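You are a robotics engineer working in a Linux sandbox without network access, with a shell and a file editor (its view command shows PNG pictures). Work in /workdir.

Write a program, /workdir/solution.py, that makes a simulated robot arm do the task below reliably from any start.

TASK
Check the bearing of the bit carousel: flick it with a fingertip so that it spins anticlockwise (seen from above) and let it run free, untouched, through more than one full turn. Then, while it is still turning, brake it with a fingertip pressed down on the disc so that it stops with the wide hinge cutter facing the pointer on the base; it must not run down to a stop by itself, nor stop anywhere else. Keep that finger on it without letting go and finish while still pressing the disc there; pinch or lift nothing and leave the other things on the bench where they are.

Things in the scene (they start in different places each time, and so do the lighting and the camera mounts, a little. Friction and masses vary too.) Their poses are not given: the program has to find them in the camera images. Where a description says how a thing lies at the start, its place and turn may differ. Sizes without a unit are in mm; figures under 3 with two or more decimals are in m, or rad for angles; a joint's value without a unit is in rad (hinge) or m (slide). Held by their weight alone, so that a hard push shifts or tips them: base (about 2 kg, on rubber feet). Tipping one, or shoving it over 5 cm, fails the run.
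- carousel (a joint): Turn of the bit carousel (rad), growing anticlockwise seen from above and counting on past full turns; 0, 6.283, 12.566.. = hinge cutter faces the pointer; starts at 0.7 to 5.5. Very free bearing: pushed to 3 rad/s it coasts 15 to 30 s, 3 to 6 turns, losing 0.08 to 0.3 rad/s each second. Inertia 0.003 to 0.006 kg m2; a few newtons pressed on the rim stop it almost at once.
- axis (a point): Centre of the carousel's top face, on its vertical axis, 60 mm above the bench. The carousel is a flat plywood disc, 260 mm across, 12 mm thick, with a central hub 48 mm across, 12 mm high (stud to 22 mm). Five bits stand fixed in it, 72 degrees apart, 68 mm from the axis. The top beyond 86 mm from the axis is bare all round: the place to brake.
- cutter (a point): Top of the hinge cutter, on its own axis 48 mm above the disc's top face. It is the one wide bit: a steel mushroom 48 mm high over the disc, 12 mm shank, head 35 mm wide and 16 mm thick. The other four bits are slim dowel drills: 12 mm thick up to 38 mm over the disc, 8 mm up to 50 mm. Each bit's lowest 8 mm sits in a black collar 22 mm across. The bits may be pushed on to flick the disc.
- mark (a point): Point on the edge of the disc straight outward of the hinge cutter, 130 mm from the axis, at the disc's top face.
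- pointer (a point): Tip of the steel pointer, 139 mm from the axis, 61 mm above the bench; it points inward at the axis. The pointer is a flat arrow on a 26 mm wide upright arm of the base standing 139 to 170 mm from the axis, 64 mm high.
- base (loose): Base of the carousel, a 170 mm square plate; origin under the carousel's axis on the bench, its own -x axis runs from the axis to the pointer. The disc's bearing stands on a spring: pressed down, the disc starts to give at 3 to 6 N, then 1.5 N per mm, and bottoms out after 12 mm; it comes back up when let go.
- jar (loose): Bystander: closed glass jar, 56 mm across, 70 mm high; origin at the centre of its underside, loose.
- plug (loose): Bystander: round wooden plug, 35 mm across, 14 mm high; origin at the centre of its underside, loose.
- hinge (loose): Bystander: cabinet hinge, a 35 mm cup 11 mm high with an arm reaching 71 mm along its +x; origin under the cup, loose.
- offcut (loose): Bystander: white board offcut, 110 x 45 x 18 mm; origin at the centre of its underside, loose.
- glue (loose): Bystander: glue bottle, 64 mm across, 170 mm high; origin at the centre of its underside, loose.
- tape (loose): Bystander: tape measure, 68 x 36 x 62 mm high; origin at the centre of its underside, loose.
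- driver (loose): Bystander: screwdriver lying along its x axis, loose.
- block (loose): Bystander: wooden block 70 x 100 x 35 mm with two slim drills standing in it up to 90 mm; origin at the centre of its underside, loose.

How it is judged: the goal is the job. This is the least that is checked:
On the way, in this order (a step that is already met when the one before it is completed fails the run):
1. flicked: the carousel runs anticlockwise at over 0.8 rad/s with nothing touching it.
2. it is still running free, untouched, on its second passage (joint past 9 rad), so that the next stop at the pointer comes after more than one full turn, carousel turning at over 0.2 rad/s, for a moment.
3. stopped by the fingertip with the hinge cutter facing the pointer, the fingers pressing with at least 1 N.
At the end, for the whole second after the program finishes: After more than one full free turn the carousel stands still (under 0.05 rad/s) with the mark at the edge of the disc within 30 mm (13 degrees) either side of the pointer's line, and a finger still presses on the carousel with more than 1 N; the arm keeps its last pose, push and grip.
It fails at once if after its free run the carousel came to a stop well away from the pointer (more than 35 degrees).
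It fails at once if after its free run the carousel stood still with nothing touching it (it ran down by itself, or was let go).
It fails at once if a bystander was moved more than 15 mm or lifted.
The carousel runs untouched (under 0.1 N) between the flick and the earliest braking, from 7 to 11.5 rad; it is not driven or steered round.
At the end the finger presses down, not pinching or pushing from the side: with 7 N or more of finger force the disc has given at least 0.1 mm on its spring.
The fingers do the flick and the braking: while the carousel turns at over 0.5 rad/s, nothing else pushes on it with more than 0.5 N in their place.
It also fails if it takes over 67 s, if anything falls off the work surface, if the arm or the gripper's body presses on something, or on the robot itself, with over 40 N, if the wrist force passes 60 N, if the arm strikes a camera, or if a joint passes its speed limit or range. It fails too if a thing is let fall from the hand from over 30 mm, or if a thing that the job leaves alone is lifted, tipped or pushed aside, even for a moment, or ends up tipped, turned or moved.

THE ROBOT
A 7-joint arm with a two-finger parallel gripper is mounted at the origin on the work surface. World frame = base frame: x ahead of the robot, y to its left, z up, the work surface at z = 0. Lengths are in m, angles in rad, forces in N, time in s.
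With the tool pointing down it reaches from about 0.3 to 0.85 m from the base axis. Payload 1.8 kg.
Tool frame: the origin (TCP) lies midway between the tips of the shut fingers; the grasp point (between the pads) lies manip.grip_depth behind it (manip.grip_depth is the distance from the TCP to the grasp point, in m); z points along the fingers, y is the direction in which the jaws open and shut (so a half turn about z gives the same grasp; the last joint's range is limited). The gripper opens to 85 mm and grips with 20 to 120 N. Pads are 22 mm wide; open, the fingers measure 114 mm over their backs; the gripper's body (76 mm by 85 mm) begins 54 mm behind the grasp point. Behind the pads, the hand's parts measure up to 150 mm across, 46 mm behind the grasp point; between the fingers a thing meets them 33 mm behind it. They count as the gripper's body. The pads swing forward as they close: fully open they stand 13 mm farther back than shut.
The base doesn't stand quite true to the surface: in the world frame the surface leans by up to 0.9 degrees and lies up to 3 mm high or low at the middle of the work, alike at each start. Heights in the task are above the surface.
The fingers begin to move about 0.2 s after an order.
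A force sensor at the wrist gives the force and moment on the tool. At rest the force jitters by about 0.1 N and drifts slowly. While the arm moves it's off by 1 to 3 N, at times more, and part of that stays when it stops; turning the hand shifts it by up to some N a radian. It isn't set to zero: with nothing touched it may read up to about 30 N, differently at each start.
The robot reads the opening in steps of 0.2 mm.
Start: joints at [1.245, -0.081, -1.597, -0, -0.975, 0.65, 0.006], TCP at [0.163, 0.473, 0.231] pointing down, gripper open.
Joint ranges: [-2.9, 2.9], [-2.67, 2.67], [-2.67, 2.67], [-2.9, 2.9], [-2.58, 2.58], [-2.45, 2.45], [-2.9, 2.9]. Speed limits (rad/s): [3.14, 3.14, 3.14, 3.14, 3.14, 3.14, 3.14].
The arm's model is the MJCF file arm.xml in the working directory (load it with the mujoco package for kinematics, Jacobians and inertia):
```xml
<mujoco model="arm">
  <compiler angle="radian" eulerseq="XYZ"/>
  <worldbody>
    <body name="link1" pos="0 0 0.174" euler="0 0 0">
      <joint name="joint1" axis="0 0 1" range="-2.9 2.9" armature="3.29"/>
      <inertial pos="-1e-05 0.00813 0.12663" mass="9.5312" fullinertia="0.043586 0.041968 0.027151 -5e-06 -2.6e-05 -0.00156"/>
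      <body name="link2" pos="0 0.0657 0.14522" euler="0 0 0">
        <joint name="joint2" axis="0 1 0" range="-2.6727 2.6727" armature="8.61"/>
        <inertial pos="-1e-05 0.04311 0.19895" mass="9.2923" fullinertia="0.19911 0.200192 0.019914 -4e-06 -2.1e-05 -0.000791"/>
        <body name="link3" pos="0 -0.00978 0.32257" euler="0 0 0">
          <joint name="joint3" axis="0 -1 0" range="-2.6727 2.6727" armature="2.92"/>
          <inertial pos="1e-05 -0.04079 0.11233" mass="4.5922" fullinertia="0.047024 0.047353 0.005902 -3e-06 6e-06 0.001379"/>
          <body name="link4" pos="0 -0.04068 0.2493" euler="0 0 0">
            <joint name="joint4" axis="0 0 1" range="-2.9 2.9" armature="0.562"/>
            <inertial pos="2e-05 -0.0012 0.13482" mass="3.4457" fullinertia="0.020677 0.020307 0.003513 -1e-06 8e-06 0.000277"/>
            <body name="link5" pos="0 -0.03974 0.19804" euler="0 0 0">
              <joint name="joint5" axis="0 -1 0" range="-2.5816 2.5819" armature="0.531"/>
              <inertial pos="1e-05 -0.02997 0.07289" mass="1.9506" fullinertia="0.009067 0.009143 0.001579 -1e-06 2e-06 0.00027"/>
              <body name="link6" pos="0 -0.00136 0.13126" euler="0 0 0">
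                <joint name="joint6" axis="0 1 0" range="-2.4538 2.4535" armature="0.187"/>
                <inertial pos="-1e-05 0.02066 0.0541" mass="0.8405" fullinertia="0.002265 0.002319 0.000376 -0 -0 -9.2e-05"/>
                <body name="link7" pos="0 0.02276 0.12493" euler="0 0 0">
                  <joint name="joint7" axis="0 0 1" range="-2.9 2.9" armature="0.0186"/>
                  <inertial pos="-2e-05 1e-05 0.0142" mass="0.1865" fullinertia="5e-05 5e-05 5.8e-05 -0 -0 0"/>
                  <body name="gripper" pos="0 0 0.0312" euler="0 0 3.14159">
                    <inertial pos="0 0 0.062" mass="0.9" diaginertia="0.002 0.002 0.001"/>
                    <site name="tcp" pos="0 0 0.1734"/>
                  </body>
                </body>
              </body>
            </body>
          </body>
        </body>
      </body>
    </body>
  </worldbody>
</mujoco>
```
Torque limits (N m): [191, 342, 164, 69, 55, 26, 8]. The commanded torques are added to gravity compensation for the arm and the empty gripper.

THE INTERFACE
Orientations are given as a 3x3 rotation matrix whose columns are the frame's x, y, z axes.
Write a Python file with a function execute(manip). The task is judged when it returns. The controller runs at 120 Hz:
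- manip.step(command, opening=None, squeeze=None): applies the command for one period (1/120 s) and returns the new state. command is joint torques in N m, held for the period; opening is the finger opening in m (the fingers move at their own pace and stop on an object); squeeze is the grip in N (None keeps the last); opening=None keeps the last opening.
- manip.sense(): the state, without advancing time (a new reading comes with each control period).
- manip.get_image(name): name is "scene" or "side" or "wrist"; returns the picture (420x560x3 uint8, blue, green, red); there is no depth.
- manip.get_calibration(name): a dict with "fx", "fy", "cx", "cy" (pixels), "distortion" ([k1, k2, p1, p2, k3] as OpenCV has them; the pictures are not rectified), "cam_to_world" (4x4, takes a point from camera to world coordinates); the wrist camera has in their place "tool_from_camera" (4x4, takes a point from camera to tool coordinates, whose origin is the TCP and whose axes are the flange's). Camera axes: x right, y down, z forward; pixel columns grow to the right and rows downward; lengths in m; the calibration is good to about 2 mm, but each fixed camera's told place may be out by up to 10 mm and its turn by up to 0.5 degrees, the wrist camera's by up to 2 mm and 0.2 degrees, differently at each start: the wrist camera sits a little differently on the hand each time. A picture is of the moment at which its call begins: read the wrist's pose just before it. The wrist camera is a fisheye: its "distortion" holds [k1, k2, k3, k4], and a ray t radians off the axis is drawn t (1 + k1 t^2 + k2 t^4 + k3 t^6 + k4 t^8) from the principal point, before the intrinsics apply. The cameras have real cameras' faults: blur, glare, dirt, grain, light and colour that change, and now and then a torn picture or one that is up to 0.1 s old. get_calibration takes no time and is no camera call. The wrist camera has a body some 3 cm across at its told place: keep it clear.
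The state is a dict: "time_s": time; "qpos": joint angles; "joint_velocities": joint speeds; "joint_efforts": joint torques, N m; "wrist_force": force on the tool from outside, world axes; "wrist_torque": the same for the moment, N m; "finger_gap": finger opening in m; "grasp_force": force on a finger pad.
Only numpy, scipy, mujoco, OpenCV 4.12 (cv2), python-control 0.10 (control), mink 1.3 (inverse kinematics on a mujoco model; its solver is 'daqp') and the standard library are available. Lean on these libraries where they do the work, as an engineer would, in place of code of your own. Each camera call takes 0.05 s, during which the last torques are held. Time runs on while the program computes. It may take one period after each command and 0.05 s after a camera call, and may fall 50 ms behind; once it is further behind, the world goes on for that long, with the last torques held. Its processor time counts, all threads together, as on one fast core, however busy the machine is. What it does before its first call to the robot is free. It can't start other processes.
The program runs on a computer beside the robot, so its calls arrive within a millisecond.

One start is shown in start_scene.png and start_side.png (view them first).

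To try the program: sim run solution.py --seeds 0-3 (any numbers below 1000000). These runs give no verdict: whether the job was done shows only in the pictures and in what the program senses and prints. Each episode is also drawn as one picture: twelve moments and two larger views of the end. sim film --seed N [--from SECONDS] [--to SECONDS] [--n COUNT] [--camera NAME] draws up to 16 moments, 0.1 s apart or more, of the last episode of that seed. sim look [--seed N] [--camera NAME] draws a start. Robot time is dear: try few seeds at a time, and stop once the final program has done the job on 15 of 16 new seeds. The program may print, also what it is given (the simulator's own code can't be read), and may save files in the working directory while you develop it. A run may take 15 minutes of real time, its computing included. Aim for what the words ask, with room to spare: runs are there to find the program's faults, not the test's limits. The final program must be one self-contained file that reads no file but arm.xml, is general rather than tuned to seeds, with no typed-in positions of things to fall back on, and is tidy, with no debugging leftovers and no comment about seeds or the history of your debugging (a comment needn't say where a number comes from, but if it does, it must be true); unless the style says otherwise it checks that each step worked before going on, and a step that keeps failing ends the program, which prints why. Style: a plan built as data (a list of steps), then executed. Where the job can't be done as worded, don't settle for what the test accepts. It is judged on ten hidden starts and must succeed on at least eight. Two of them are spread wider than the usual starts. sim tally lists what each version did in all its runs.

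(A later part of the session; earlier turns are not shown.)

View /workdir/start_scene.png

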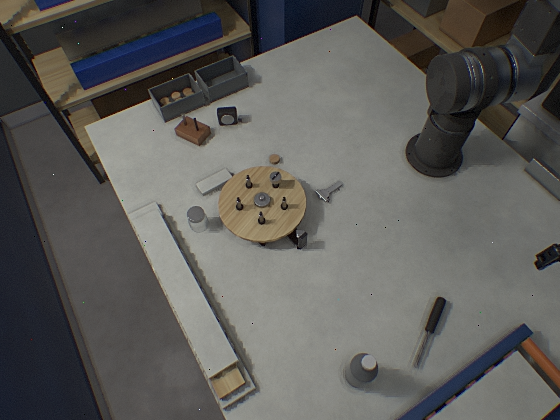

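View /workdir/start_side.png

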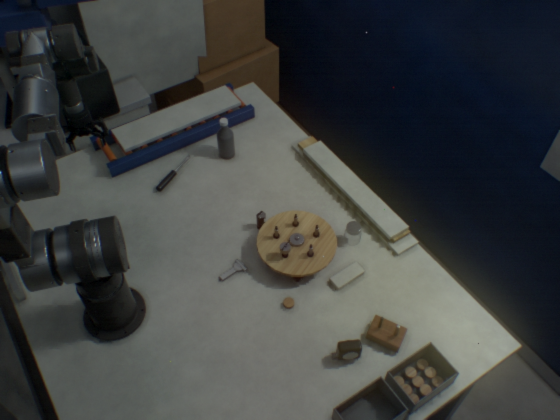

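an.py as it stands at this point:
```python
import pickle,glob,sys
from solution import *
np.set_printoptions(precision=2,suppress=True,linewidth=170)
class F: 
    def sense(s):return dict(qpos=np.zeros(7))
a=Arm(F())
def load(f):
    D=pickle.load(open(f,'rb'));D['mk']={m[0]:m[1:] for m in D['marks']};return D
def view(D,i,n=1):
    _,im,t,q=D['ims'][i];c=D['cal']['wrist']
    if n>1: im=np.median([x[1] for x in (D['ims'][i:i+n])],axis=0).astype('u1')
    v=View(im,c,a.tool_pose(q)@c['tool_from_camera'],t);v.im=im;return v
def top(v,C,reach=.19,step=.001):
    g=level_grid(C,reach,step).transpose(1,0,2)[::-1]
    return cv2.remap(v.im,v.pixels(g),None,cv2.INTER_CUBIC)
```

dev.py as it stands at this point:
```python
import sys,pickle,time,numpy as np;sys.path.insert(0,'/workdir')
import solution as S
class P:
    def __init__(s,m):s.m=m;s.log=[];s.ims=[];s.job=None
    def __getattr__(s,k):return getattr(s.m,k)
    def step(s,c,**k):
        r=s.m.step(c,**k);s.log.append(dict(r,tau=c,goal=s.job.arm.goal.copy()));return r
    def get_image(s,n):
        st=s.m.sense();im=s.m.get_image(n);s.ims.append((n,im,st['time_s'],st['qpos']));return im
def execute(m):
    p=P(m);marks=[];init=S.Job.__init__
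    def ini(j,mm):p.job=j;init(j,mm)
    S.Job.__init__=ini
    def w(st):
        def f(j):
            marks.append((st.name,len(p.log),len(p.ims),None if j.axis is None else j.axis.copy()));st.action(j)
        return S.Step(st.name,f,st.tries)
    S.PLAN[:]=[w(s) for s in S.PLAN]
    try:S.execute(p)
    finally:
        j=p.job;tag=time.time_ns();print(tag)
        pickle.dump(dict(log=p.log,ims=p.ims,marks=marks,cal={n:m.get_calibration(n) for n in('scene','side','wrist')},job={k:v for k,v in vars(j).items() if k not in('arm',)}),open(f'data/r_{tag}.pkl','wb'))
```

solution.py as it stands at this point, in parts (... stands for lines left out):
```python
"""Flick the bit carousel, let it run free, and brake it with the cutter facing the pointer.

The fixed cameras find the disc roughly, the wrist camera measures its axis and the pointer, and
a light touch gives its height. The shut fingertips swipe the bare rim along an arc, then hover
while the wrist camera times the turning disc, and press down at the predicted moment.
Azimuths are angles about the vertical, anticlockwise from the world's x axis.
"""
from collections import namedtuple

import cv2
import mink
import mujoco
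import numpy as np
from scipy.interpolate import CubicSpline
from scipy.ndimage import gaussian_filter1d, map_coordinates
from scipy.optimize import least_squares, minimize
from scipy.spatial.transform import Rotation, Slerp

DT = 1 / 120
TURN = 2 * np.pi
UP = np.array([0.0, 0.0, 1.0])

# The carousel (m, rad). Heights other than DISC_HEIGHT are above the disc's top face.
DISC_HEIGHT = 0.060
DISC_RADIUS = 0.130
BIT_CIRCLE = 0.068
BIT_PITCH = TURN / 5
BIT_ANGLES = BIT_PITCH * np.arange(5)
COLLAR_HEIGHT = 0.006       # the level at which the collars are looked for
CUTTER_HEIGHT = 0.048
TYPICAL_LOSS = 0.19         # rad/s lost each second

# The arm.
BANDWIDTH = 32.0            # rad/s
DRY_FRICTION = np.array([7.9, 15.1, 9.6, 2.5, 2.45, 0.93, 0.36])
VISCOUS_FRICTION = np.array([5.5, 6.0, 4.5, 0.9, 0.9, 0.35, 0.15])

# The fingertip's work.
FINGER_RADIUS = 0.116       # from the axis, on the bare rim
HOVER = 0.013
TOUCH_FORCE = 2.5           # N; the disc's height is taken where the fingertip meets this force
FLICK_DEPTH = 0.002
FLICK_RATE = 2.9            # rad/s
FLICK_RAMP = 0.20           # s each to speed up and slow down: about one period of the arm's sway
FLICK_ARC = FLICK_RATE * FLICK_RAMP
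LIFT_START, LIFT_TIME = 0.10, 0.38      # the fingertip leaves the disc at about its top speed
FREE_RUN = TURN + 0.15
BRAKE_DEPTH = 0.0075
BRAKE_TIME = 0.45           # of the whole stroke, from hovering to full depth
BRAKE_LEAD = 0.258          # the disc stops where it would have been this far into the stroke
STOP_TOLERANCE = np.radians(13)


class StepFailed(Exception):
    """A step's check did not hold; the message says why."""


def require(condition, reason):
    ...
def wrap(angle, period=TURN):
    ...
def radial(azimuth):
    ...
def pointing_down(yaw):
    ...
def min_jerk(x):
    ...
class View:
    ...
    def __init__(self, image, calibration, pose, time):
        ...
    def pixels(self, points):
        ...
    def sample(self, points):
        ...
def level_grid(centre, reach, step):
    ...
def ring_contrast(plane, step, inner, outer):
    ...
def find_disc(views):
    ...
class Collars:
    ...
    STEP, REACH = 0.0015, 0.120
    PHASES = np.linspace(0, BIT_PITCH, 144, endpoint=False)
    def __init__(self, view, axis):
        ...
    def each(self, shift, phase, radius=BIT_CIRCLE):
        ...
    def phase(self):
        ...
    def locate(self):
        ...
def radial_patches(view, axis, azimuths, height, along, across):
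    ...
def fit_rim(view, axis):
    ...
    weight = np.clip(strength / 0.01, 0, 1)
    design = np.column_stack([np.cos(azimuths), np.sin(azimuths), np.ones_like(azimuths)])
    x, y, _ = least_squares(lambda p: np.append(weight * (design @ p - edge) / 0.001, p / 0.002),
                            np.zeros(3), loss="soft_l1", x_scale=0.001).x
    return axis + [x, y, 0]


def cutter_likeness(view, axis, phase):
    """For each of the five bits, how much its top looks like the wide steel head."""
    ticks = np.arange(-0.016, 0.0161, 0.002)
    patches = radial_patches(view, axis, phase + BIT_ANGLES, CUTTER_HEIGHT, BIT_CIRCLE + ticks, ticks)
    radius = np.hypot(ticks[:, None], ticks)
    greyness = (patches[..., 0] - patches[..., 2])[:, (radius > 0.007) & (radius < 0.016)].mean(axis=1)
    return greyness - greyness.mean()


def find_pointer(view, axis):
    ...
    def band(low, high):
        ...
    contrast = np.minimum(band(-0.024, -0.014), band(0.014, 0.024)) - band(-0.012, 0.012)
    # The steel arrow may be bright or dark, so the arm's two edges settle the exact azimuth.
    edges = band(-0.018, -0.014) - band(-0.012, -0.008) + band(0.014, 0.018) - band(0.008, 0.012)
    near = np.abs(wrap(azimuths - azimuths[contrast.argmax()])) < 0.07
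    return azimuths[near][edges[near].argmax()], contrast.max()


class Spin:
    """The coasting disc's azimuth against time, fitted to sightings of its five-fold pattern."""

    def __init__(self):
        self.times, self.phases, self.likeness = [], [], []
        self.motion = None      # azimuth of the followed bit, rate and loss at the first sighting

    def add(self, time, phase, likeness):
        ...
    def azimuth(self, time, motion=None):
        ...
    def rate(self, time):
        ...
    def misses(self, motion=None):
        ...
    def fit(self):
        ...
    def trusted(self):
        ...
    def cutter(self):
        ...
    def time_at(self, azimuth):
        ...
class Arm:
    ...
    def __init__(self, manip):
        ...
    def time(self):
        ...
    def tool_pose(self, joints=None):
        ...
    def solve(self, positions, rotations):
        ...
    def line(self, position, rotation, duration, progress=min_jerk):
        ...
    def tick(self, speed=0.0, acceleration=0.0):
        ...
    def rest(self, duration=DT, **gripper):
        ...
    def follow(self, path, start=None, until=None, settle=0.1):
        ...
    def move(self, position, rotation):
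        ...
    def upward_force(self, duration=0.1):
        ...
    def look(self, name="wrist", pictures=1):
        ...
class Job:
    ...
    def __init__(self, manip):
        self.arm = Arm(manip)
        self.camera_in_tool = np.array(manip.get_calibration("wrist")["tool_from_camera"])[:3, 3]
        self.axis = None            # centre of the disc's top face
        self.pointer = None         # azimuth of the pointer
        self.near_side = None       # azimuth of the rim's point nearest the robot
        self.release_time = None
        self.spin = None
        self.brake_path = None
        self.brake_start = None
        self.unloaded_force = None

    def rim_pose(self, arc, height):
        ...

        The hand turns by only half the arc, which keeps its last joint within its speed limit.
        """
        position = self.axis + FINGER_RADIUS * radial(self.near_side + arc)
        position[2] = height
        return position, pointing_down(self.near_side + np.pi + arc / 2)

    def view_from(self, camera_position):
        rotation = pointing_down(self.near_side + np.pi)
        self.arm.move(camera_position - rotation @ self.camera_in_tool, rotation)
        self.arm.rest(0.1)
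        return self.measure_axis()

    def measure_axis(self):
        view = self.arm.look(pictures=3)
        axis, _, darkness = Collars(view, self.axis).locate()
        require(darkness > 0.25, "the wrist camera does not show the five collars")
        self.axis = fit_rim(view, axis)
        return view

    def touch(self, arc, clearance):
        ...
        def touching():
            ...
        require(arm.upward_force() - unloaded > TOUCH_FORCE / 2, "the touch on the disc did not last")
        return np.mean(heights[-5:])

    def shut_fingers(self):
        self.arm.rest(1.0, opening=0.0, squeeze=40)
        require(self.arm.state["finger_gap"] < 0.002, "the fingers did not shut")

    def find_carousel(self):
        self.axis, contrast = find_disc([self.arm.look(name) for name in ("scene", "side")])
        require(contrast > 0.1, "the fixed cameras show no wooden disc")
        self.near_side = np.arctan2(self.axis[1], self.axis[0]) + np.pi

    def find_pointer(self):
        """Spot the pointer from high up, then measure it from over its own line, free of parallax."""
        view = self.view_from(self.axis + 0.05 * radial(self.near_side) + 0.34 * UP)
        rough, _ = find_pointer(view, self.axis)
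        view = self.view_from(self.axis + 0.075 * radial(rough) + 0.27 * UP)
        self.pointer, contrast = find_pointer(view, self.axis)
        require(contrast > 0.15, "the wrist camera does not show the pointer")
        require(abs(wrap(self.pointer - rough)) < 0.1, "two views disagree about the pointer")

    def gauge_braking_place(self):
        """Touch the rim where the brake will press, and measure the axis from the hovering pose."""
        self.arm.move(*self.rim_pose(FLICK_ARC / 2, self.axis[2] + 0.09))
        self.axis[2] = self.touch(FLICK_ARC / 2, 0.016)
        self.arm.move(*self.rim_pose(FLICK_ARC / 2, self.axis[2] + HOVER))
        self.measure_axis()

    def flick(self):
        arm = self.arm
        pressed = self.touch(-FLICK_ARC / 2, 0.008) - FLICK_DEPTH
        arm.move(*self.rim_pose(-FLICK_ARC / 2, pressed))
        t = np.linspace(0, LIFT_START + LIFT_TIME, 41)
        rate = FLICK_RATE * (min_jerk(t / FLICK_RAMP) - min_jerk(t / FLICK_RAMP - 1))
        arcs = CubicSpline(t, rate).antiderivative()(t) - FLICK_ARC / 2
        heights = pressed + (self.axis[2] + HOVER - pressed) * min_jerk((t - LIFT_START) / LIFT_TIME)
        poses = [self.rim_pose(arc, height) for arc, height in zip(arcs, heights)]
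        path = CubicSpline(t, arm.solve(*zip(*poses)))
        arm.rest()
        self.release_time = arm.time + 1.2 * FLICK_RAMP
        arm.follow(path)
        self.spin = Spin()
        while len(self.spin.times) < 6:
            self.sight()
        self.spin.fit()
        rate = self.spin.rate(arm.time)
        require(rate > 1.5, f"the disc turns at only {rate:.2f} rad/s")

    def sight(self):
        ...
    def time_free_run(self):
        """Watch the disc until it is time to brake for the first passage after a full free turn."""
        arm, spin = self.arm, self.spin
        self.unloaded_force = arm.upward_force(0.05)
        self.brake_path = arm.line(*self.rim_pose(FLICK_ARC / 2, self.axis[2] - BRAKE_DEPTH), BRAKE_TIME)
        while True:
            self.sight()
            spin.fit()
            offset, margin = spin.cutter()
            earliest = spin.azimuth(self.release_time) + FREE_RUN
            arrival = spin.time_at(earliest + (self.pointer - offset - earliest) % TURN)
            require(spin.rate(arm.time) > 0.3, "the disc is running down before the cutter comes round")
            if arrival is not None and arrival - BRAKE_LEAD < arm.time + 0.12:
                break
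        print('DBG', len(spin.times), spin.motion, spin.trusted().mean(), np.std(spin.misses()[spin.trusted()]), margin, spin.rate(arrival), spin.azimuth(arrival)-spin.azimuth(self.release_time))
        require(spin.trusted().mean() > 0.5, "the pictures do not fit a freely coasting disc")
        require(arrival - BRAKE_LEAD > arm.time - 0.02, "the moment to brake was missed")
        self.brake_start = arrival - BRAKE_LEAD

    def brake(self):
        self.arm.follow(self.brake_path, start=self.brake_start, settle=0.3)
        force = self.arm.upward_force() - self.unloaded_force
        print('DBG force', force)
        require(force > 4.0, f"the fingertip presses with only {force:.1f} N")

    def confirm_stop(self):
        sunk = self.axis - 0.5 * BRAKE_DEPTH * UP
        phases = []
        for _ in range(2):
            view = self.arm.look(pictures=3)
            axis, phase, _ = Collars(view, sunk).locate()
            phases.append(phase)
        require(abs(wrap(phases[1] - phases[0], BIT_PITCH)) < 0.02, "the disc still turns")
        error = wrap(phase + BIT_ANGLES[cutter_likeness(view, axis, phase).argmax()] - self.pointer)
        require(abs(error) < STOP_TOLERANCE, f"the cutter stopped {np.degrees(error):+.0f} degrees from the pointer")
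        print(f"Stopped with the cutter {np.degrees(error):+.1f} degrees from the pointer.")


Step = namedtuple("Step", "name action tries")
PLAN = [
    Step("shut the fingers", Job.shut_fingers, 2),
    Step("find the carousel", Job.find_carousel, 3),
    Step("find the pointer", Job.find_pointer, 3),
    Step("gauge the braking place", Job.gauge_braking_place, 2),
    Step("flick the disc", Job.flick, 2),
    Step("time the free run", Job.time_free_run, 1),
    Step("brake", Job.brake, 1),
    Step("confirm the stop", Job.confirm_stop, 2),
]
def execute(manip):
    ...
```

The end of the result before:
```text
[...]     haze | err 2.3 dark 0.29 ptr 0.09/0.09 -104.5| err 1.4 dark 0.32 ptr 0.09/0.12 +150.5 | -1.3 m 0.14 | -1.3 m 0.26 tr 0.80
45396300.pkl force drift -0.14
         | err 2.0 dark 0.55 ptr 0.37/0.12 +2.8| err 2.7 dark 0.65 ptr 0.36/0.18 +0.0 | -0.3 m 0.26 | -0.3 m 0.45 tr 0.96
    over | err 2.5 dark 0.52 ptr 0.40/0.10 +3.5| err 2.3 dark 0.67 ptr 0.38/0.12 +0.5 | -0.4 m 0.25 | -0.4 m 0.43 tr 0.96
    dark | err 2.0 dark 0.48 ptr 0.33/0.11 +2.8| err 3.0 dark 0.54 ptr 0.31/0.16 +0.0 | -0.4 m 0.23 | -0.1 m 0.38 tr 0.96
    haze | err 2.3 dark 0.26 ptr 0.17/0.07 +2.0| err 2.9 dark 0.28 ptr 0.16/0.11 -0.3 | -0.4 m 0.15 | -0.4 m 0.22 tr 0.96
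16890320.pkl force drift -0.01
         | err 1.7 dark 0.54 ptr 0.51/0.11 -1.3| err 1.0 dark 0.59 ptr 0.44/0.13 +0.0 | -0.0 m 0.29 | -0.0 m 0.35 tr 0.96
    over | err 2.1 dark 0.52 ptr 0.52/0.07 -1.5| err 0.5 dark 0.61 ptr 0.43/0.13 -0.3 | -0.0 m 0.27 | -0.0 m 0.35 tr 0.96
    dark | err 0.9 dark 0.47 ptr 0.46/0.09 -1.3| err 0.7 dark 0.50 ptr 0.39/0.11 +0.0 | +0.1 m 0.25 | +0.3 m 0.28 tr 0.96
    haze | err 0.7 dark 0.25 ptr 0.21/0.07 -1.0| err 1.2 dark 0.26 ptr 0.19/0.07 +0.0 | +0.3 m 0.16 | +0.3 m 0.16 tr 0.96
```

```bash
cd /workdir; cat > st2.py <<'E'
from an import *
exec(open('st.py').read().split('def ptr2')[0])
az=np.radians(np.arange(0,360,1.));across=np.arange(-0.023,0.0231,0.002)
def sc(view,axis,lo,hi,mode):
    p=radial_patches(view,axis,az,0.0,np.arange(lo,hi,0.002),across).mean(axis=3)
    b=lambda l,h:p[:,:,(across>l)&(across<h)].mean(2)
    if mode=='mean': return np.minimum(b(-.024,-.014).mean(1),b(.014,.024).mean(1))-b(-.012,.012).mean(1)
    if mode=='avg': return (b(-.024,-.014)+b(.014,.024)).mean(1)/2-b(-.012,.012).mean(1)
def rep(c,truth):
    n=np.abs(wrap(az-truth))<.25;return '%.2f/%.2f(%4.0f)'%(c[n].max(),c[~n].max(),np.degrees(wrap(az[~n][c[~n].argmax()]-truth)))
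for f in sorted(glob.glob('data/r_*')):
    D=load(f);J=D['job'];C=J['axis'];T=J['pointer']
    for k in('','haze'):
        s='%4s '%k
        for i in(2,5):
            v=deg(view(D,i,3),k);B=fit_rim(v,C)
            s+=' | '+' '.join(rep(sc(v,B,*x),T) for x in[(.135,.168,'mean'),(.133,.146,'mean'),(.133,.146,'avg')])
        if not k:
          for i,n in enumerate(('scene','side')):
            v=View(D['ims'][i][1],D['cal'][n],D['cal'][n]['cam_to_world'],0);B=fit_rim(v,find_disc([v])[0]);s+=' | '+rep(sc(v,B,.135,.168,'avg'),T)
        print(s)
E
python st2.py
```

```text
      | 0.27/0.05( 175) 0.59/0.15( 175) 0.60/0.17( 177) | 0.23/0.09( 116) 0.52/0.14( 116) 0.53/0.14( 116) | 0.62/0.28(-165) | 0.57/0.27( 139)
haze  | 0.14/0.02( 119) 0.27/0.06( 175) 0.29/0.07( 176) | 0.13/0.05( 116) 0.27/0.09( 116) 0.28/0.09( 117)
      | 0.20/0.11( 118) 0.44/0.15( 162) 0.44/0.16( 162) | 0.22/0.16( 113) 0.38/0.19( 113) 0.41/0.20( 113) | 0.65/0.20(-157) | 0.74/0.41( 134)
haze  | 0.11/0.07( 118) 0.21/0.08( 161) 0.22/0.09( 161) | 0.12/0.08( 113) 0.21/0.10( 113) 0.22/0.11( 113)
      | 0.33/0.17( 170) 0.75/0.16(-118) 0.77/0.19( 170) | 0.31/0.22( -68) 0.59/0.23(-160) 0.70/0.24(-160) | 0.53/0.14(-129) | 0.98/0.36( -38)
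haze  | 0.13/0.09(-118) 0.29/0.10(-118) 0.31/0.10(-118) | 0.15/0.12( -68) 0.25/0.13( 164) 0.30/0.13( 164)
      | 0.29/0.10(-163) 0.61/0.10(-169) 0.62/0.18(-172) | 0.21/0.11(-160) 0.42/0.22(-162) 0.45/0.23(-161) | 0.54/0.22( -15) | 1.02/0.97(  15)
haze  | 0.12/0.06(-163) 0.25/0.05(-169) 0.25/0.08(-172) | 0.09/0.07(-159) 0.19/0.11(-161) 0.20/0.12(-161)
      | 0.48/0.10( 121) 0.96/0.08(-111) 1.03/0.10(-166) | 0.59/0.26( 118) 0.91/0.18( 118) 0.92/0.19( 118) | 0.52/0.22( 119) | 0.54/0.29( 135)
haze  | 0.24/0.05( 121) 0.37/0.04(-111) 0.40/0.06(-165) | 0.28/0.15( 118) 0.38/0.11( 118) 0.39/0.11( 118)
      | 0.47/0.16( 161) 0.95/0.21( 163) 0.98/0.22( 164) | 0.49/0.18( 114) 0.95/0.22( 113) 1.00/0.23( 113) | 0.90/0.18( 125) | 0.65/0.78(  16)
haze  | 0.22/0.10( 160) 0.37/0.12( 162) 0.39/0.12( 163) | 0.22/0.10( 114) 0.41/0.12( 113) 0.42/0.12( 113)
      | 0.31/0.15(-104) 0.82/0.16(-103) 0.88/0.28(-179) | 0.28/0.20( 150) 0.84/0.31( 151) 0.87/0.41( 149) | 0.50/0.19(  75) | 0.69/0.29(  42)
haze  | 0.08/0.10(-104) 0.21/0.11(-103) 0.24/0.11(-180) | 0.08/0.12( 150) 0.24/0.17( 151) 0.26/0.22( 149)
      | 0.36/0.12( -36) 0.69/0.13(-120) 0.80/0.16(-122) | 0.35/0.19( 114) 0.70/0.24(-116) 0.84/0.26(-115) | 0.68/0.17(  62) | 0.11/0.30(  19)
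haze  | 0.17/0.07( -36) 0.30/0.08(-121) 0.34/0.09(-121) | 0.15/0.11( 114) 0.28/0.14(-116) 0.34/0.15(-115)
      | 0.50/0.11( 118) 1.16/0.09(-168) 1.16/0.11(-163) | 0.42/0.13(-156) 0.94/0.18(-158) 0.98/0.19(-157) | 0.57/0.09(-137) | 0.51/0.24(  34)
haze  | 0.21/0.07( 118) 0.44/0.06(-165) 0.44/0.08(-162) | 0.18/0.08( 115) 0.39/0.09(-158) 0.42/0.10(-157)
```

```bash
cd /workdir; python - <<'E'
s=open('solution.py').read()
def rep(a,b):
    global s
    assert a in s,a
    s=s.replace(a,b)
rep(s[s.index("def cutter_likeness("):s.index("class Spin")],'''def band(profile, across, low, high):
    """Mean of profile, along its last axis, over the sideways offsets between low and high."""
    return profile[..., (across > low) & (across < high)].mean(axis=-1)


def cutter_likeness(view, axis, phase):
    """For each bit, how much its top looks like the wide grey head with a dark edge across it."""
    ticks = np.arange(-0.016, 0.0161, 0.002)
    patches = radial_patches(view, axis, phase + BIT_ANGLES, CUTTER_HEIGHT, BIT_CIRCLE + ticks, ticks)
    radius = np.hypot(ticks[:, None], ticks)
    grey = (patches[..., 0] - patches[..., 2])[:, (radius > 0.007) & (radius < 0.016)].mean(axis=1)
    light = patches.mean(axis=-1)
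    line = (np.minimum(band(light, ticks, -0.011, -0.005), band(light, ticks, 0.005, 0.011))
            - band(light, ticks, -0.003, 0.003))
    return grey + np.minimum(band(line, ticks, -0.017, -0.003), band(line, ticks, 0.003, 0.017))


def pointer_scores(view, axis, outer_radius):
    """At each of AZIMUTHS: how dark a strip 26 mm wide outside the disc is, and how sharp its edges."""
    across = np.arange(-0.023, 0.0231, 0.002)
    along = np.arange(DISC_RADIUS + 0.003, outer_radius, 0.002)
    light = radial_patches(view, axis, AZIMUTHS, 0.0, along, across).mean(axis=(1, 3))
    darkness = (np.minimum(band(light, across, -0.024, -0.014), band(light, across, 0.014, 0.024))
                - band(light, across, -0.012, 0.012))
    edges = sum(band(light, side * across, 0.014, 0.018) - band(light, side * across, 0.008, 0.012)
                for side in (1, -1))
    return darkness, edges


def best_azimuth(score, about, within):
    near = np.abs(wrap(AZIMUTHS - about)) <= within
    return AZIMUTHS[near][score[near].argmax()], score[near].max()


''')
rep(s[s.index("    def find_carousel("):s.index("    def gauge_braking_place")],'''    def find_carousel(self):
        scene, side = self.arm.look("scene", pictures=3), self.arm.look("side", pictures=3)
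        self.axis, contrast = find_disc([scene, side])
        require(contrast > 0.1, "the fixed cameras show no wooden disc")
        self.near_side = np.arctan2(self.axis[1], self.axis[0]) + np.pi
        darkness, _ = pointer_scores(scene, fit_rim(scene, find_disc([scene])[0]), POINTER_END)
        self.pointer_hint = maximum_filter1d(darkness, len(AZIMUTHS) // 20, mode="wrap")

    def find_pointer(self):
        """Spot the pointer from high up, then measure it from over its own line, free of parallax.

        Its black foot shows where it is; the steel on top, which may look bright or dark, only
        adds to the edges. Each new try turns the hand, to look past any dirt on the lens.
        """
        yaw = self.near_side + np.pi + next(self.survey_turns)
        view = self.view_from(self.axis - 0.05 * radial(yaw) + 0.34 * UP, yaw)
        darkness, _ = pointer_scores(view, self.axis, POINTER_FOOT)
        rough = AZIMUTHS[(darkness + self.pointer_hint / 2).argmax()]
        view = self.view_from(self.axis + 0.075 * radial(rough) + 0.27 * UP, yaw)
        foot, contrast = best_azimuth(pointer_scores(view, self.axis, POINTER_FOOT)[0], rough, 0.15)
        require(contrast > 0.12, "the closer view does not show the pointer")
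        self.pointer, _ = best_azimuth(pointer_scores(view, self.axis, POINTER_END)[1], foot, 0.06)

''')
rep('''    def view_from(self, camera_position):
        rotation = pointing_down(self.near_side + np.pi)
''','''    def view_from(self, camera_position, yaw):
        rotation = pointing_down(yaw)
''')
rep("        self.pointer = None  ","        self.pointer_hint = None    # the scene camera's vote on the pointer, at each of AZIMUTHS\n        self.pointer = None  ")
rep("        self.release_time = None\n","        self.survey_turns = cycle((0.0, 0.5, -0.5))\n        self.release_time = None\n")
rep("from collections import namedtuple\n","from collections import namedtuple\nfrom itertools import cycle\n")
rep("gaussian_filter1d, map_coordinates","gaussian_filter1d, map_coordinates, maximum_filter1d")
rep("UP = np.array([0.0, 0.0, 1.0])\n","UP = np.array([0.0, 0.0, 1.0])\nAZIMUTHS = np.linspace(0, TURN, 1440, endpoint=False)\n")
rep("TYPICAL_LOSS =","POINTER_FOOT, POINTER_END = 0.146, 0.168    # outer radii of its black foot and of its whole arm\nTYPICAL_LOSS =")
rep("darkness > 0.25","darkness > 0.12")
rep("FLICK_RATE = 2.9 ","FLICK_RATE = 3.0 ")
import re
s=re.sub(r" *print\('DBG.*\n","",s)
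rep('''        require(arrival - BRAKE_LEAD > arm''','''        require(margin > 0.01, "the cutter cannot be told from the other bits")
        require(arrival - BRAKE_LEAD > arm''')
rep('''        self.brake_start = arrival - BRAKE_LEAD
''','''        self.brake_start = arrival - BRAKE_LEAD
        free_run = spin.azimuth(arrival) - spin.azimuth(self.release_time)
        print(f"Free run: {free_run / TURN:.2f} turns, from {spin.rate(self.release_time):.2f} "
              f"to {spin.rate(arrival):.2f} rad/s.")
''')
rep('''        print(f"Stopped with the cutter {np.degrees(error):+.1f} degrees from the pointer.")''','''        force = self.arm.upward_force() - self.unloaded_force
        require(force > MIN_PRESS, f"the fingertip's push has fallen to {force:.1f} N")
        print(f"Stopped with the cutter {np.degrees(error):+.1f} degrees from the pointer, "
              f"pressing with {force:.1f} N.")''')
rep("require(force > 4.0,","require(force > MIN_PRESS,")
rep("STOP_TOLERANCE =","MIN_PRESS = 4.0             # N\nSTOP_TOLERANCE =")
rep('''        require(abs(error) < STOP_TOLERANCE, f"the''','''        require(abs(error) < STOP_TOLERANCE,
                f"the''')
rep('''        self.spin = Spin()
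        while len(self.spin.times) < 6:''','''        self.spin = Spin()
        while len(self.spin.times) < 8:''')
open('solution.py','w').write(s)
E
sed -i "s/if k not in('arm',)/if k not in('arm','survey_turns')/" dev.py
cat > st3.py <<'E'
from an import *
exec(open('st.py').read().split('def ptr2')[0])
for f in sorted(glob.glob('data/r_*')):
    D=load(f);J=D['job'];C=J['axis'];T=J['pointer'];s=''
    sv=View(D['ims'][0][1],D['cal']['scene'],D['cal']['scene']['cam_to_world'],0)
    h=maximum_filter1d(pointer_scores(sv,fit_rim(sv,find_disc([sv])[0]),POINTER_END)[0],72,mode='wrap')
    for k in('','over','dark','haze'):
        v=deg(view(D,2,3),k);c=pointer_scores(v,fit_rim(v,Collars(v,C).locate()[0]),POINTER_FOOT)[0]+h/2;r=AZIMUTHS[c.argmax()]
        v=deg(view(D,5,3),k);B=fit_rim(v,Collars(v,C).locate()[0]);ft,cc=best_azimuth(pointer_scores(v,B,POINTER_FOOT)[0],r,.15);p,_=best_azimuth(pointer_scores(v,B,POINTER_END)[1],ft,.06)
        s+='| %.2f/%.2f c %.2f %+.1f '%(c.max(),c[abs(wrap(AZIMUTHS-r))>.35].max(),cc,np.degrees(wrap(p-T)))
    print(s)
E
python st3.py; cat solution.py
```

```text
| 0.76/0.27 c 0.53 +0.2 | 0.45/0.27 c 0.23 -3.0 | 0.66/0.27 c 0.49 +0.2 | 0.46/0.27 c 0.28 +0.2 
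| 0.68/0.21 c 0.40 -0.5 | 0.54/0.24 c 0.34 -0.5 | 0.62/0.19 c 0.37 -0.5 | 0.46/0.14 c 0.21 -0.5 
| 1.02/0.15 c 0.60 -1.0 | 1.02/0.11 c 0.61 -1.5 | 0.91/0.13 c 0.50 -1.0 | 0.56/0.07 c 0.25 -1.2 
| 0.76/0.17 c 0.44 +0.0 | 0.76/0.19 c 0.46 +0.0 | 0.70/0.17 c 0.38 +0.0 | 0.43/0.11 c 0.20 -0.3 
| 0.96/0.21 c 0.91 +0.0 | 0.94/0.23 c 0.89 +1.2 | 0.82/0.22 c 0.77 +0.2 | 0.38/0.22 c 0.38 +0.2 
| 0.90/0.33 c 0.95 +0.0 | 0.94/0.22 c 0.93 +0.0 | 0.80/0.30 c 0.80 +0.0 | 0.52/0.17 c 0.41 +0.3 
| 1.07/0.24 c 0.85 +0.0 | 1.05/0.20 c 0.85 -0.3 | 0.89/0.21 c 0.65 +0.0 | 0.42/0.17 c 0.25 +0.0 
| 0.73/0.24 c 0.72 +0.0 | 0.67/0.28 c 0.74 +0.5 | 0.67/0.22 c 0.60 +0.0 | 0.43/0.17 c 0.28 -0.3 
| 1.45/0.09 c 0.97 +0.0 | 1.27/0.17 c 0.93 +0.0 | 1.28/0.10 c 0.85 +0.0 | 0.74/0.08 c 0.42 +0.0 
"""Flick the bit carousel, let it run free, and brake it with the cutter facing the pointer.

The fixed cameras find the disc roughly, the wrist camera measures its axis and the pointer, and
a light touch gives its height. The shut fingertips swipe the bare rim along an arc, then hover
while the wrist camera times the turning disc, and press down at the predicted moment.
Azimuths are angles about the vertical, anticlockwise from the world's x axis.
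"""
from collections import namedtuple
from itertools import cycle

import cv2
import mink
import mujoco
import numpy as np
from scipy.interpolate import CubicSpline
from scipy.ndimage import gaussian_filter1d, map_coordinates, maximum_filter1d
from scipy.optimize import least_squares, minimize
from scipy.spatial.transform import Rotation, Slerp

DT = 1 / 120
TURN = 2 * np.pi
UP = np.array([0.0, 0.0, 1.0])
AZIMUTHS = np.linspace(0, TURN, 1440, endpoint=False)

# The carousel (m, rad). Heights other than DISC_HEIGHT are above the disc's top face.
DISC_HEIGHT = 0.060
DISC_RADIUS = 0.130
BIT_CIRCLE = 0.068
BIT_PITCH = TURN / 5
BIT_ANGLES = BIT_PITCH * np.arange(5)
COLLAR_HEIGHT = 0.006       # the level at which the collars are looked for
CUTTER_HEIGHT = 0.048
POINTER_FOOT, POINTER_END = 0.146, 0.168    # outer radii of its black foot and of its whole arm
TYPICAL_LOSS = 0.19         # rad/s lost each second

# The arm.
BANDWIDTH = 32.0            # rad/s
DRY_FRICTION = np.array([7.9, 15.1, 9.6, 2.5, 2.45, 0.93, 0.36])
VISCOUS_FRICTION = np.array([5.5, 6.0, 4.5, 0.9, 0.9, 0.35, 0.15])

# The fingertip's work.
FINGER_RADIUS = 0.116       # from the axis, on the bare rim
HOVER = 0.013
TOUCH_FORCE = 2.5           # N; the disc's height is taken where the fingertip meets this force
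FLICK_DEPTH = 0.002
FLICK_RATE = 3.0            # rad/s
FLICK_RAMP = 0.20           # s each to speed up and slow down: about one period of the arm's sway
FLICK_ARC = FLICK_RATE * FLICK_RAMP
LIFT_START, LIFT_TIME = 0.10, 0.38      # the fingertip leaves the disc at about its top speed
FREE_RUN = TURN + 0.15
BRAKE_DEPTH = 0.0075
BRAKE_TIME = 0.45           # of the whole stroke, from hovering to full depth
BRAKE_LEAD = 0.258          # the disc stops where it would have been this far into the stroke
MIN_PRESS = 4.0             # N
STOP_TOLERANCE = np.radians(13)


class StepFailed(Exception):
    """A step's check did not hold; the message says why."""


def require(condition, reason):
    if not condition:
        raise StepFailed(reason)


def wrap(angle, period=TURN):
    return (angle + period / 2) % period - period / 2


def radial(azimuth):
    return np.stack([np.cos(azimuth), np.sin(azimuth), np.zeros_like(azimuth)], axis=-1)


def pointing_down(yaw):
    """Tool orientation with the fingers down and the camera's side towards the azimuth yaw."""
    return np.column_stack([radial(yaw), radial(yaw - TURN / 4), -UP])


def min_jerk(x):
    x = np.clip(x, 0, 1)
    return x ** 3 * (10 - 15 * x + 6 * x * x)


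# ---------------------------------------------------------------------------------------- vision

class View:
    """A picture with its camera's calibration and pose."""

    def __init__(self, image, calibration, pose, time):
        self.calibration, self.pose, self.time = calibration, pose, time
        self.log_colour = np.log(cv2.medianBlur(image, 3).astype(np.float32) + 10)

    def pixels(self, points):
        c = self.calibration
        matrix = np.array([[c["fx"], 0, c["cx"]], [0, c["fy"], c["cy"]], [0, 0, 1]])
        distortion = np.array(c["distortion"], float)
        local = (points.reshape(-1, 3) - self.pose[:3, 3]) @ self.pose[:3, :3]
        if "tool_from_camera" in c:
            uv = cv2.fisheye.distortPoints((local[:, :2] / local[:, 2:])[None], matrix, distortion)
        else:
            uv = cv2.projectPoints(local, np.zeros(3), np.zeros(3), matrix, distortion)[0]
        return uv.reshape(len(points), -1, 2).astype(np.float32)

    def sample(self, points):
        """Logarithmic blue, green and red at an array of world points."""
        colours = cv2.remap(self.log_colour, self.pixels(points), None, cv2.INTER_LINEAR,
                            borderMode=cv2.BORDER_REPLICATE)
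        return colours.reshape(points.shape)


def level_grid(centre, reach, step):
    """A level square of points about centre, indexed by x, then y."""
    ticks = np.arange(-round(reach / step), round(reach / step) + 1) * step
    return centre + np.stack(np.meshgrid(ticks, ticks, [0.0], indexing="ij"), axis=-1)[:, :, 0]


def ring_contrast(plane, step, inner, outer):
    """At each place, the mean of plane over the inner band of radii less that over the outer."""
    radius = np.linalg.norm(level_grid(0, outer[1], step), axis=-1)
    a, b = ((radius >= low) & (radius <= high) for low, high in (inner, outer))
    return cv2.filter2D(plane, -1, a / a.sum() - b / b.sum())


def find_disc(views):
    """The centre of the best wood-coloured circle within the arm's reach, and its contrast."""
    step = 0.005
    grid = level_grid(np.array([0.5, 0.0, DISC_HEIGHT]), 0.55, step)
    colour = np.mean([view.sample(grid) for view in views], axis=0)
    score = ring_contrast(colour[..., 2] - colour[..., 0], step,
                          (0.086, DISC_RADIUS - 0.005), (DISC_RADIUS + 0.008, DISC_RADIUS + 0.038))
    reach = np.hypot(grid[..., 0], grid[..., 1])
    score[(reach < 0.3) | (reach > 0.85)] = -np.inf
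    best = np.unravel_index(score.argmax(), score.shape)
    return grid[best], score[best]


class Collars:
    """Finds the five black collars in a view, about a guess of the axis."""

    STEP, REACH = 0.0015, 0.120
    PHASES = np.linspace(0, BIT_PITCH, 144, endpoint=False)

    def __init__(self, view, axis):
        self.axis = axis
        grid = level_grid(axis + COLLAR_HEIGHT * UP, self.REACH, self.STEP)
        self.darkness = -ring_contrast(view.sample(grid)[..., 2], self.STEP,
                                       (0.0, 0.0105), (0.013, 0.019))

    def each(self, shift, phase, radius=BIT_CIRCLE):
        """Darkness of each collar, for axes shifted by shift (x, y) and bits at phase."""
        places = radius * radial(np.add.outer(phase, BIT_ANGLES))[..., :2] + shift
        index = np.moveaxis((places + self.REACH) / self.STEP, -1, 0)
        return map_coordinates(self.darkness, index, order=1, mode="nearest")

    def phase(self):
        """The azimuth of one of the bits, and the collars' median darkness."""
        darkness = self.each(0.0, self.PHASES)
        best = darkness.mean(axis=-1).argmax()
        return self.PHASES[best], np.median(darkness[best])

    def locate(self):
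        """The axis, the azimuth of one of the bits, and the collars' median darkness."""
        shifts = level_grid(0, 0.03, 0.003)[..., :2].reshape(-1, 2)
        phases = self.PHASES[::4]
        score = self.each(shifts[:, None, None], phases).mean(axis=-1)
        i, j = np.unravel_index(score.argmax(), score.shape)
        start = np.array([*shifts[i], phases[j], BIT_CIRCLE])
        simplex = start + np.vstack([np.zeros(4), np.diag([0.002, 0.002, 0.03, 0.002])])
        x, y, phase, radius = minimize(
            lambda p: -self.each(p[:2], p[2], p[3]).mean(), start, method="Nelder-Mead",
            options={"initial_simplex": simplex}).x
        return self.axis + [x, y, 0], phase, np.median(self.each([x, y], phase, radius))


def radial_patches(view, axis, azimuths, height, along, across):
    """Colours on a level patch at each azimuth, indexed by azimuth, radius, sideways offset."""
    outward = radial(azimuths)[:, None, None]
    sideways = radial(azimuths + TURN / 4)[:, None, None]
    return view.sample(axis + height * UP + outward * along[:, None, None] + sideways * across[:, None])


def fit_rim(view, axis):
    """The axis refined on the disc's edge, which shadows do not displace as they do the collars.

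    Stretches of the edge that glare or the hand hide carry no weight; without any, axis stands.
    """
    azimuths = np.linspace(0, TURN, 180, endpoint=False)
    offsets = np.arange(-0.010, 0.0101, 0.0005)
    colour = radial_patches(view, axis, azimuths, 0.0, DISC_RADIUS + offsets, np.linspace(-0.003, 0.003, 3)).mean(axis=2)
    fall = -gaussian_filter1d(colour[..., 2] - colour[..., 0], 3, axis=1, order=1, mode="nearest")
    edge, strength = offsets[fall.argmax(axis=1)], fall.max(axis=1)
    weight = np.clip(strength / 0.01, 0, 1)
    design = np.column_stack([np.cos(azimuths), np.sin(azimuths), np.ones_like(azimuths)])
    x, y, _ = least_squares(lambda p: np.append(weight * (design @ p - edge) / 0.001, p / 0.002),
                            np.zeros(3), loss="soft_l1", x_scale=0.001).x
    return axis + [x, y, 0]


def band(profile, across, low, high):
    """Mean of profile, along its last axis, over the sideways offsets between low and high."""
    return profile[..., (across > low) & (across < high)].mean(axis=-1)


def cutter_likeness(view, axis, phase):
    """For each bit, how much its top looks like the wide grey head with a dark edge across it."""
    ticks = np.arange(-0.016, 0.0161, 0.002)
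    patches = radial_patches(view, axis, phase + BIT_ANGLES, CUTTER_HEIGHT, BIT_CIRCLE + ticks, ticks)
    radius = np.hypot(ticks[:, None], ticks)
    grey = (patches[..., 0] - patches[..., 2])[:, (radius > 0.007) & (radius < 0.016)].mean(axis=1)
    light = patches.mean(axis=-1)
    line = (np.minimum(band(light, ticks, -0.011, -0.005), band(light, ticks, 0.005, 0.011))
            - band(light, ticks, -0.003, 0.003))
    return grey + np.minimum(band(line, ticks, -0.017, -0.003), band(line, ticks, 0.003, 0.017))


def pointer_scores(view, axis, outer_radius):
    """At each of AZIMUTHS: how dark a strip 26 mm wide outside the disc is, and how sharp its edges."""
    across = np.arange(-0.023, 0.0231, 0.002)
    along = np.arange(DISC_RADIUS + 0.003, outer_radius, 0.002)
    light = radial_patches(view, axis, AZIMUTHS, 0.0, along, across).mean(axis=(1, 3))
    darkness = (np.minimum(band(light, across, -0.024, -0.014), band(light, across, 0.014, 0.024))
                - band(light, across, -0.012, 0.012))
    edges = sum(band(light, side * across, 0.014, 0.018) - band(light, side * across, 0.008, 0.012)
                for side in (1, -1))
    return darkness, edges


def best_azimuth(score, about, within):
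    near = np.abs(wrap(AZIMUTHS - about)) <= within
    return AZIMUTHS[near][score[near].argmax()], score[near].max()


class Spin:
    """The coasting disc's azimuth against time, fitted to sightings of its five-fold pattern."""

    def __init__(self):
        self.times, self.phases, self.likeness = [], [], []
        self.motion = None      # azimuth of the followed bit, rate and loss at the first sighting

    def add(self, time, phase, likeness):
        self.times.append(time)
        self.phases.append(phase)
        self.likeness.append(likeness)

    def azimuth(self, time, motion=None):
        start, rate, loss = self.motion if motion is None else motion
        t = np.asarray(time) - self.times[0]
        return start + rate * t - loss * t * t / 2

    def rate(self, time):
        return self.motion[1] - self.motion[2] * (time - self.times[0])

    def misses(self, motion=None):
        return wrap(np.array(self.phases) - self.azimuth(self.times, motion), BIT_PITCH)

    def fit(self):
        """Refit, giving stale or torn pictures next to no weight."""
        if self.motion is None:
            t = np.array(self.times) - self.times[0]
            rates = np.arange(-1.0, 5.0, 0.02)
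            agreement = np.exp(5j * (np.array(self.phases) - np.outer(rates, t))).sum(axis=1)
            best = np.abs(agreement).argmax()
            self.motion = np.array([np.angle(agreement[best]) / 5, rates[best], TYPICAL_LOSS])
        self.motion = least_squares(
            lambda m: np.append(self.misses(m) / 0.015, (m[2] - TYPICAL_LOSS) / 0.1),
            self.motion, loss="cauchy").x

    def trusted(self):
        return np.abs(self.misses()) < 0.05

    def cutter(self):
        """The cutter's angle ahead of the followed bit, and its lead over the next likeliest bit."""
        steps = np.round((np.array(self.phases) - self.azimuth(self.times)) / BIT_PITCH).astype(int)
        votes = np.mean([np.roll(likeness, step) for likeness, step in zip(self.likeness, steps)], axis=0)
        second, first = np.sort(votes)[-2:]
        return BIT_ANGLES[votes.argmax()], first - second

    def time_at(self, azimuth):
        """When the followed bit gets to azimuth; None if the disc runs down before that."""
        start, rate, loss = self.motion
        square = rate * rate - 2 * loss * (azimuth - start)
        return self.times[0] + 2 * (azimuth - start) / (rate + np.sqrt(square)) if square > 0 else None


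# ------------------------------------------------------------------------------------------- arm

class Arm:
    """Computed-torque control of joint paths, with friction feed-forward."""

    def __init__(self, manip):
        self.manip = manip
        self.model = mujoco.MjModel.from_xml_path("arm.xml")
        self.data = mujoco.MjData(self.model)
        self.inertia = np.zeros((7, 7))
        self.configuration = mink.Configuration(self.model)
        self.tool_task = mink.FrameTask("tcp", "site", position_cost=1.0, orientation_cost=0.5)
        self.forearm_task = mink.PostureTask(self.model, cost=[0, 0, 0, 0.05, 0, 0, 0])
        self.forearm_task.set_target(np.zeros(7))
        self.state = manip.sense()
        self.goal = self.state["qpos"].copy()

    @property
    def time(self):
        return self.state["time_s"]

    def tool_pose(self, joints=None):
        self.data.qpos[:] = self.state["qpos"] if joints is None else joints
        mujoco.mj_kinematics(self.model, self.data)
        pose = np.eye(4)
        pose[:3, :3] = self.data.site("tcp").xmat.reshape(3, 3)
        pose[:3, 3] = self.data.site("tcp").xpos
        return pose

    def solve(self, positions, rotations):
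        """Joint angles for a run of nearby tool poses that begins at the present goal."""
        self.configuration.update(self.goal)
        joints = []
        for position, rotation in zip(positions, rotations):
            self.tool_task.set_target(
                mink.SE3.from_rotation_and_translation(mink.SO3.from_matrix(rotation), position))
            for _ in range(4):
                change = mink.solve_ik(self.configuration, [self.tool_task, self.forearm_task],
                                       1.0, "daqp", damping=1e-6)
                self.configuration.integrate_inplace(change, 1.0)
            joints.append(self.configuration.q.copy())
            require(np.linalg.norm(self.tool_pose(joints[-1])[:3, 3] - position) < 0.001,
                    f"the tool cannot reach {position.round(3)}")
        return np.array(joints)

    def line(self, position, rotation, duration, progress=min_jerk):
        """A joint path (a spline of time) that takes the tool straight to a pose."""
        start = self.tool_pose(self.goal)
        knots = np.linspace(0, 1, 9)
        turning = Slerp([0, 1], Rotation.from_matrix([start[:3, :3], rotation]))
        joints = self.solve(start[:3, 3] + np.outer(knots, position - start[:3, 3]),
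                            turning(knots).as_matrix())
        x = np.linspace(0, 1, 41)
        return CubicSpline(x * duration, CubicSpline(knots, joints)(progress(x)))

    def tick(self, speed=0.0, acceleration=0.0):
        self.data.qpos[:] = self.state["qpos"]
        mujoco.mj_forward(self.model, self.data)
        mujoco.mj_fullM(self.model, self.data, self.inertia)
        error = self.goal - self.state["qpos"]
        torque = self.inertia @ (acceleration + BANDWIDTH ** 2 * error
                                 + 1.7 * BANDWIDTH * (speed - self.state["joint_velocities"]))
        torque += 0.95 * DRY_FRICTION * np.tanh((speed + 10 * error) / 0.004) + VISCOUS_FRICTION * speed
        self.state = self.manip.step(torque)

    def rest(self, duration=DT, **gripper):
        """No torque: the joints' friction holds the arm while the program looks or computes."""
        for _ in range(round(duration / DT)):
            self.state = self.manip.step(np.zeros(7), **gripper)

    def follow(self, path, start=None, until=None, settle=0.1):
        """Run a path from the time start (default now); True if until() cut it short."""
        self.state = self.manip.sense()
        start = self.time if start is None else start
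        while self.time < start:
            self.tick()
        stopped = False
        while (t := self.time - start) < path.x[-1] and not stopped:
            self.goal = path(t)
            self.tick(path(t, 1), path(t + DT / 2, 2))
            stopped = until is not None and until()
        if not stopped:
            self.goal = path(path.x[-1])
        for _ in range(round(settle / DT)):
            self.tick()
        self.rest()
        return stopped

    def move(self, position, rotation):
        start = self.tool_pose(self.goal)
        distance = np.linalg.norm(position - start[:3, 3])
        angle = Rotation.from_matrix(start[:3, :3].T @ rotation).magnitude()
        self.follow(self.line(position, rotation, 0.3 + max(3.0 * distance, 1.2 * angle)))
        miss = np.linalg.norm(self.tool_pose()[:3, 3] - position)
        require(miss < 0.003, f"the tool ended {miss * 1000:.0f} mm from its goal")

    def upward_force(self, duration=0.1):
        readings = []
        for _ in range(round(duration / DT)):
            self.rest()
            readings.append(self.state["wrist_force"][2])
        return np.mean(readings)

    def look(self, name="wrist", pictures=1):
        """A view from the resting arm; the median of several pictures drops torn or stale ones."""
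        self.rest()
        calibration, time = self.manip.get_calibration(name), self.time
        if name == "wrist":
            pose = self.tool_pose() @ calibration["tool_from_camera"]
        else:
            pose = np.array(calibration["cam_to_world"])
        images = [self.manip.get_image(name) for _ in range(pictures)]
        image = images[0] if pictures == 1 else np.median(images, axis=0).astype(np.uint8)
        self.state = self.manip.sense()
        return View(image, calibration, pose, time)


# ------------------------------------------------------------------------------------------- job

class Job:
    """The steps of the job, and what they have found out so far."""

    def __init__(self, manip):
        self.arm = Arm(manip)
        self.camera_in_tool = np.array(manip.get_calibration("wrist")["tool_from_camera"])[:3, 3]
        self.axis = None            # centre of the disc's top face
        self.pointer_hint = None    # the scene camera's vote on the pointer, at each of AZIMUTHS
        self.pointer = None         # azimuth of the pointer
        self.near_side = None       # azimuth of the rim's point nearest the robot
        self.survey_turns = cycle((0.0, 0.5, -0.5))
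        self.release_time = None
        self.spin = None
        self.brake_path = None
        self.brake_start = None
        self.unloaded_force = None

    def rim_pose(self, arc, height):
        """Tool pose over the rim, arc radians on from the near side.

        The hand turns by only half the arc, which keeps its last joint within its speed limit.
        """
        position = self.axis + FINGER_RADIUS * radial(self.near_side + arc)
        position[2] = height
        return position, pointing_down(self.near_side + np.pi + arc / 2)

    def view_from(self, camera_position, yaw):
        rotation = pointing_down(yaw)
        self.arm.move(camera_position - rotation @ self.camera_in_tool, rotation)
        self.arm.rest(0.1)
        return self.measure_axis()

    def measure_axis(self):
        view = self.arm.look(pictures=3)
        axis, _, darkness = Collars(view, self.axis).locate()
        require(darkness > 0.12, "the wrist camera does not show the five collars")
        self.axis = fit_rim(view, axis)
        return view

    def touch(self, arc, clearance):
        """Lower the fingertip gently on to the rim from clearance; returns the rim's height."""
        arm = self.arm
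        arm.move(*self.rim_pose(arc, self.axis[2] + clearance))
        unloaded = arm.upward_force()
        forces, heights = [], []

        def touching():
            forces.append(arm.state["wrist_force"][2] - unloaded)
            heights.append(arm.tool_pose()[2, 3])
            return len(forces) > 20 and np.mean(forces[-5:]) > TOUCH_FORCE

        path = arm.line(*self.rim_pose(arc, self.axis[2] - 0.014), (clearance + 0.014) / 0.012,
                        progress=lambda x: x)
        require(arm.follow(path, until=touching), "the fingertip found no disc")
        require(arm.upward_force() - unloaded > TOUCH_FORCE / 2, "the touch on the disc did not last")
        return np.mean(heights[-5:])

    def shut_fingers(self):
        self.arm.rest(1.0, opening=0.0, squeeze=40)
        require(self.arm.state["finger_gap"] < 0.002, "the fingers did not shut")

    def find_carousel(self):
        scene, side = self.arm.look("scene", pictures=3), self.arm.look("side", pictures=3)
        self.axis, contrast = find_disc([scene, side])
        require(contrast > 0.1, "the fixed cameras show no wooden disc")
        self.near_side = np.arctan2(self.axis[1], self.axis[0]) + np.pi
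        darkness, _ = pointer_scores(scene, fit_rim(scene, find_disc([scene])[0]), POINTER_END)
        self.pointer_hint = maximum_filter1d(darkness, len(AZIMUTHS) // 20, mode="wrap")

    def find_pointer(self):
        """Spot the pointer from high up, then measure it from over its own line, free of parallax.

        Its black foot shows where it is; the steel on top, which may look bright or dark, only
        adds to the edges. Each new try turns the hand, to look past any dirt on the lens.
        """
        yaw = self.near_side + np.pi + next(self.survey_turns)
        view = self.view_from(self.axis - 0.05 * radial(yaw) + 0.34 * UP, yaw)
        darkness, _ = pointer_scores(view, self.axis, POINTER_FOOT)
        rough = AZIMUTHS[(darkness + self.pointer_hint / 2).argmax()]
        view = self.view_from(self.axis + 0.075 * radial(rough) + 0.27 * UP, yaw)
        foot, contrast = best_azimuth(pointer_scores(view, self.axis, POINTER_FOOT)[0], rough, 0.15)
        require(contrast > 0.12, "the closer view does not show the pointer")
        self.pointer, _ = best_azimuth(pointer_scores(view, self.axis, POINTER_END)[1], foot, 0.06)

    def gauge_braking_place(self):
        """Touch the rim where the brake will press, and measure the axis from the hovering pose."""
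        self.arm.move(*self.rim_pose(FLICK_ARC / 2, self.axis[2] + 0.09))
        self.axis[2] = self.touch(FLICK_ARC / 2, 0.016)
        self.arm.move(*self.rim_pose(FLICK_ARC / 2, self.axis[2] + HOVER))
        self.measure_axis()

    def flick(self):
        arm = self.arm
        pressed = self.touch(-FLICK_ARC / 2, 0.008) - FLICK_DEPTH
        arm.move(*self.rim_pose(-FLICK_ARC / 2, pressed))
        t = np.linspace(0, LIFT_START + LIFT_TIME, 41)
        rate = FLICK_RATE * (min_jerk(t / FLICK_RAMP) - min_jerk(t / FLICK_RAMP - 1))
        arcs = CubicSpline(t, rate).antiderivative()(t) - FLICK_ARC / 2
        heights = pressed + (self.axis[2] + HOVER - pressed) * min_jerk((t - LIFT_START) / LIFT_TIME)
        poses = [self.rim_pose(arc, height) for arc, height in zip(arcs, heights)]
        path = CubicSpline(t, arm.solve(*zip(*poses)))
        arm.rest()
        self.release_time = arm.time + 1.2 * FLICK_RAMP
        arm.follow(path)
        self.spin = Spin()
        while len(self.spin.times) < 8:
            self.sight()
        self.spin.fit()
        rate = self.spin.rate(arm.time)
        require(rate > 1.5, f"the disc turns at only {rate:.2f} rad/s")

    def sight(self):
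        view = self.arm.look()
        phase, _ = Collars(view, self.axis).phase()
        self.spin.add(view.time, phase, cutter_likeness(view, self.axis, phase))

    def time_free_run(self):
        """Watch the disc until it is time to brake for the first passage after a full free turn."""
        arm, spin = self.arm, self.spin
        self.unloaded_force = arm.upward_force(0.05)
        self.brake_path = arm.line(*self.rim_pose(FLICK_ARC / 2, self.axis[2] - BRAKE_DEPTH), BRAKE_TIME)
        while True:
            self.sight()
            spin.fit()
            offset, margin = spin.cutter()
            earliest = spin.azimuth(self.release_time) + FREE_RUN
            arrival = spin.time_at(earliest + (self.pointer - offset - earliest) % TURN)
            require(spin.rate(arm.time) > 0.3, "the disc is running down before the cutter comes round")
            if arrival is not None and arrival - BRAKE_LEAD < arm.time + 0.12:
                break
        require(spin.trusted().mean() > 0.5, "the pictures do not fit a freely coasting disc")
        require(margin > 0.01, "the cutter cannot be told from the other bits")
        require(arrival - BRAKE_LEAD > arm.time - 0.02, "the moment to brake was missed")
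        self.brake_start = arrival - BRAKE_LEAD
        free_run = spin.azimuth(arrival) - spin.azimuth(self.release_time)
        print(f"Free run: {free_run / TURN:.2f} turns, from {spin.rate(self.release_time):.2f} "
              f"to {spin.rate(arrival):.2f} rad/s.")

    def brake(self):
        self.arm.follow(self.brake_path, start=self.brake_start, settle=0.3)
        force = self.arm.upward_force() - self.unloaded_force
        require(force > MIN_PRESS, f"the fingertip presses with only {force:.1f} N")

    def confirm_stop(self):
        sunk = self.axis - 0.5 * BRAKE_DEPTH * UP
        phases = []
        for _ in range(2):
            view = self.arm.look(pictures=3)
            axis, phase, _ = Collars(view, sunk).locate()
            phases.append(phase)
        require(abs(wrap(phases[1] - phases[0], BIT_PITCH)) < 0.02, "the disc still turns")
        error = wrap(phase + BIT_ANGLES[cutter_likeness(view, axis, phase).argmax()] - self.pointer)
        require(abs(error) < STOP_TOLERANCE,
                f"the cutter stopped {np.degrees(error):+.0f} degrees from the pointer")
        force = self.arm.upward_force() - self.unloaded_force
        require(force > MIN_PRESS, f"the fingertip's push has fallen to {force:.1f} N")
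        print(f"Stopped with the cutter {np.degrees(error):+.1f} degrees from the pointer, "
              f"pressing with {force:.1f} N.")


Step = namedtuple("Step", "name action tries")

PLAN = [
    Step("shut the fingers", Job.shut_fingers, 2),
    Step("find the carousel", Job.find_carousel, 3),
    Step("find the pointer", Job.find_pointer, 3),
    Step("gauge the braking place", Job.gauge_braking_place, 2),
    Step("flick the disc", Job.flick, 2),
    Step("time the free run", Job.time_free_run, 1),
    Step("brake", Job.brake, 1),
    Step("confirm the stop", Job.confirm_stop, 2),
]


def execute(manip):
    job = Job(manip)
    for step in PLAN:
        for attempt in range(1, step.tries + 1):
            try:
                step.action(job)
                break
            except StepFailed as reason:
                print(f"Step '{step.name}', try {attempt} of {step.tries}: {reason}.")
        else:
            print(f"Giving up: could not {step.name}.")
            return
```

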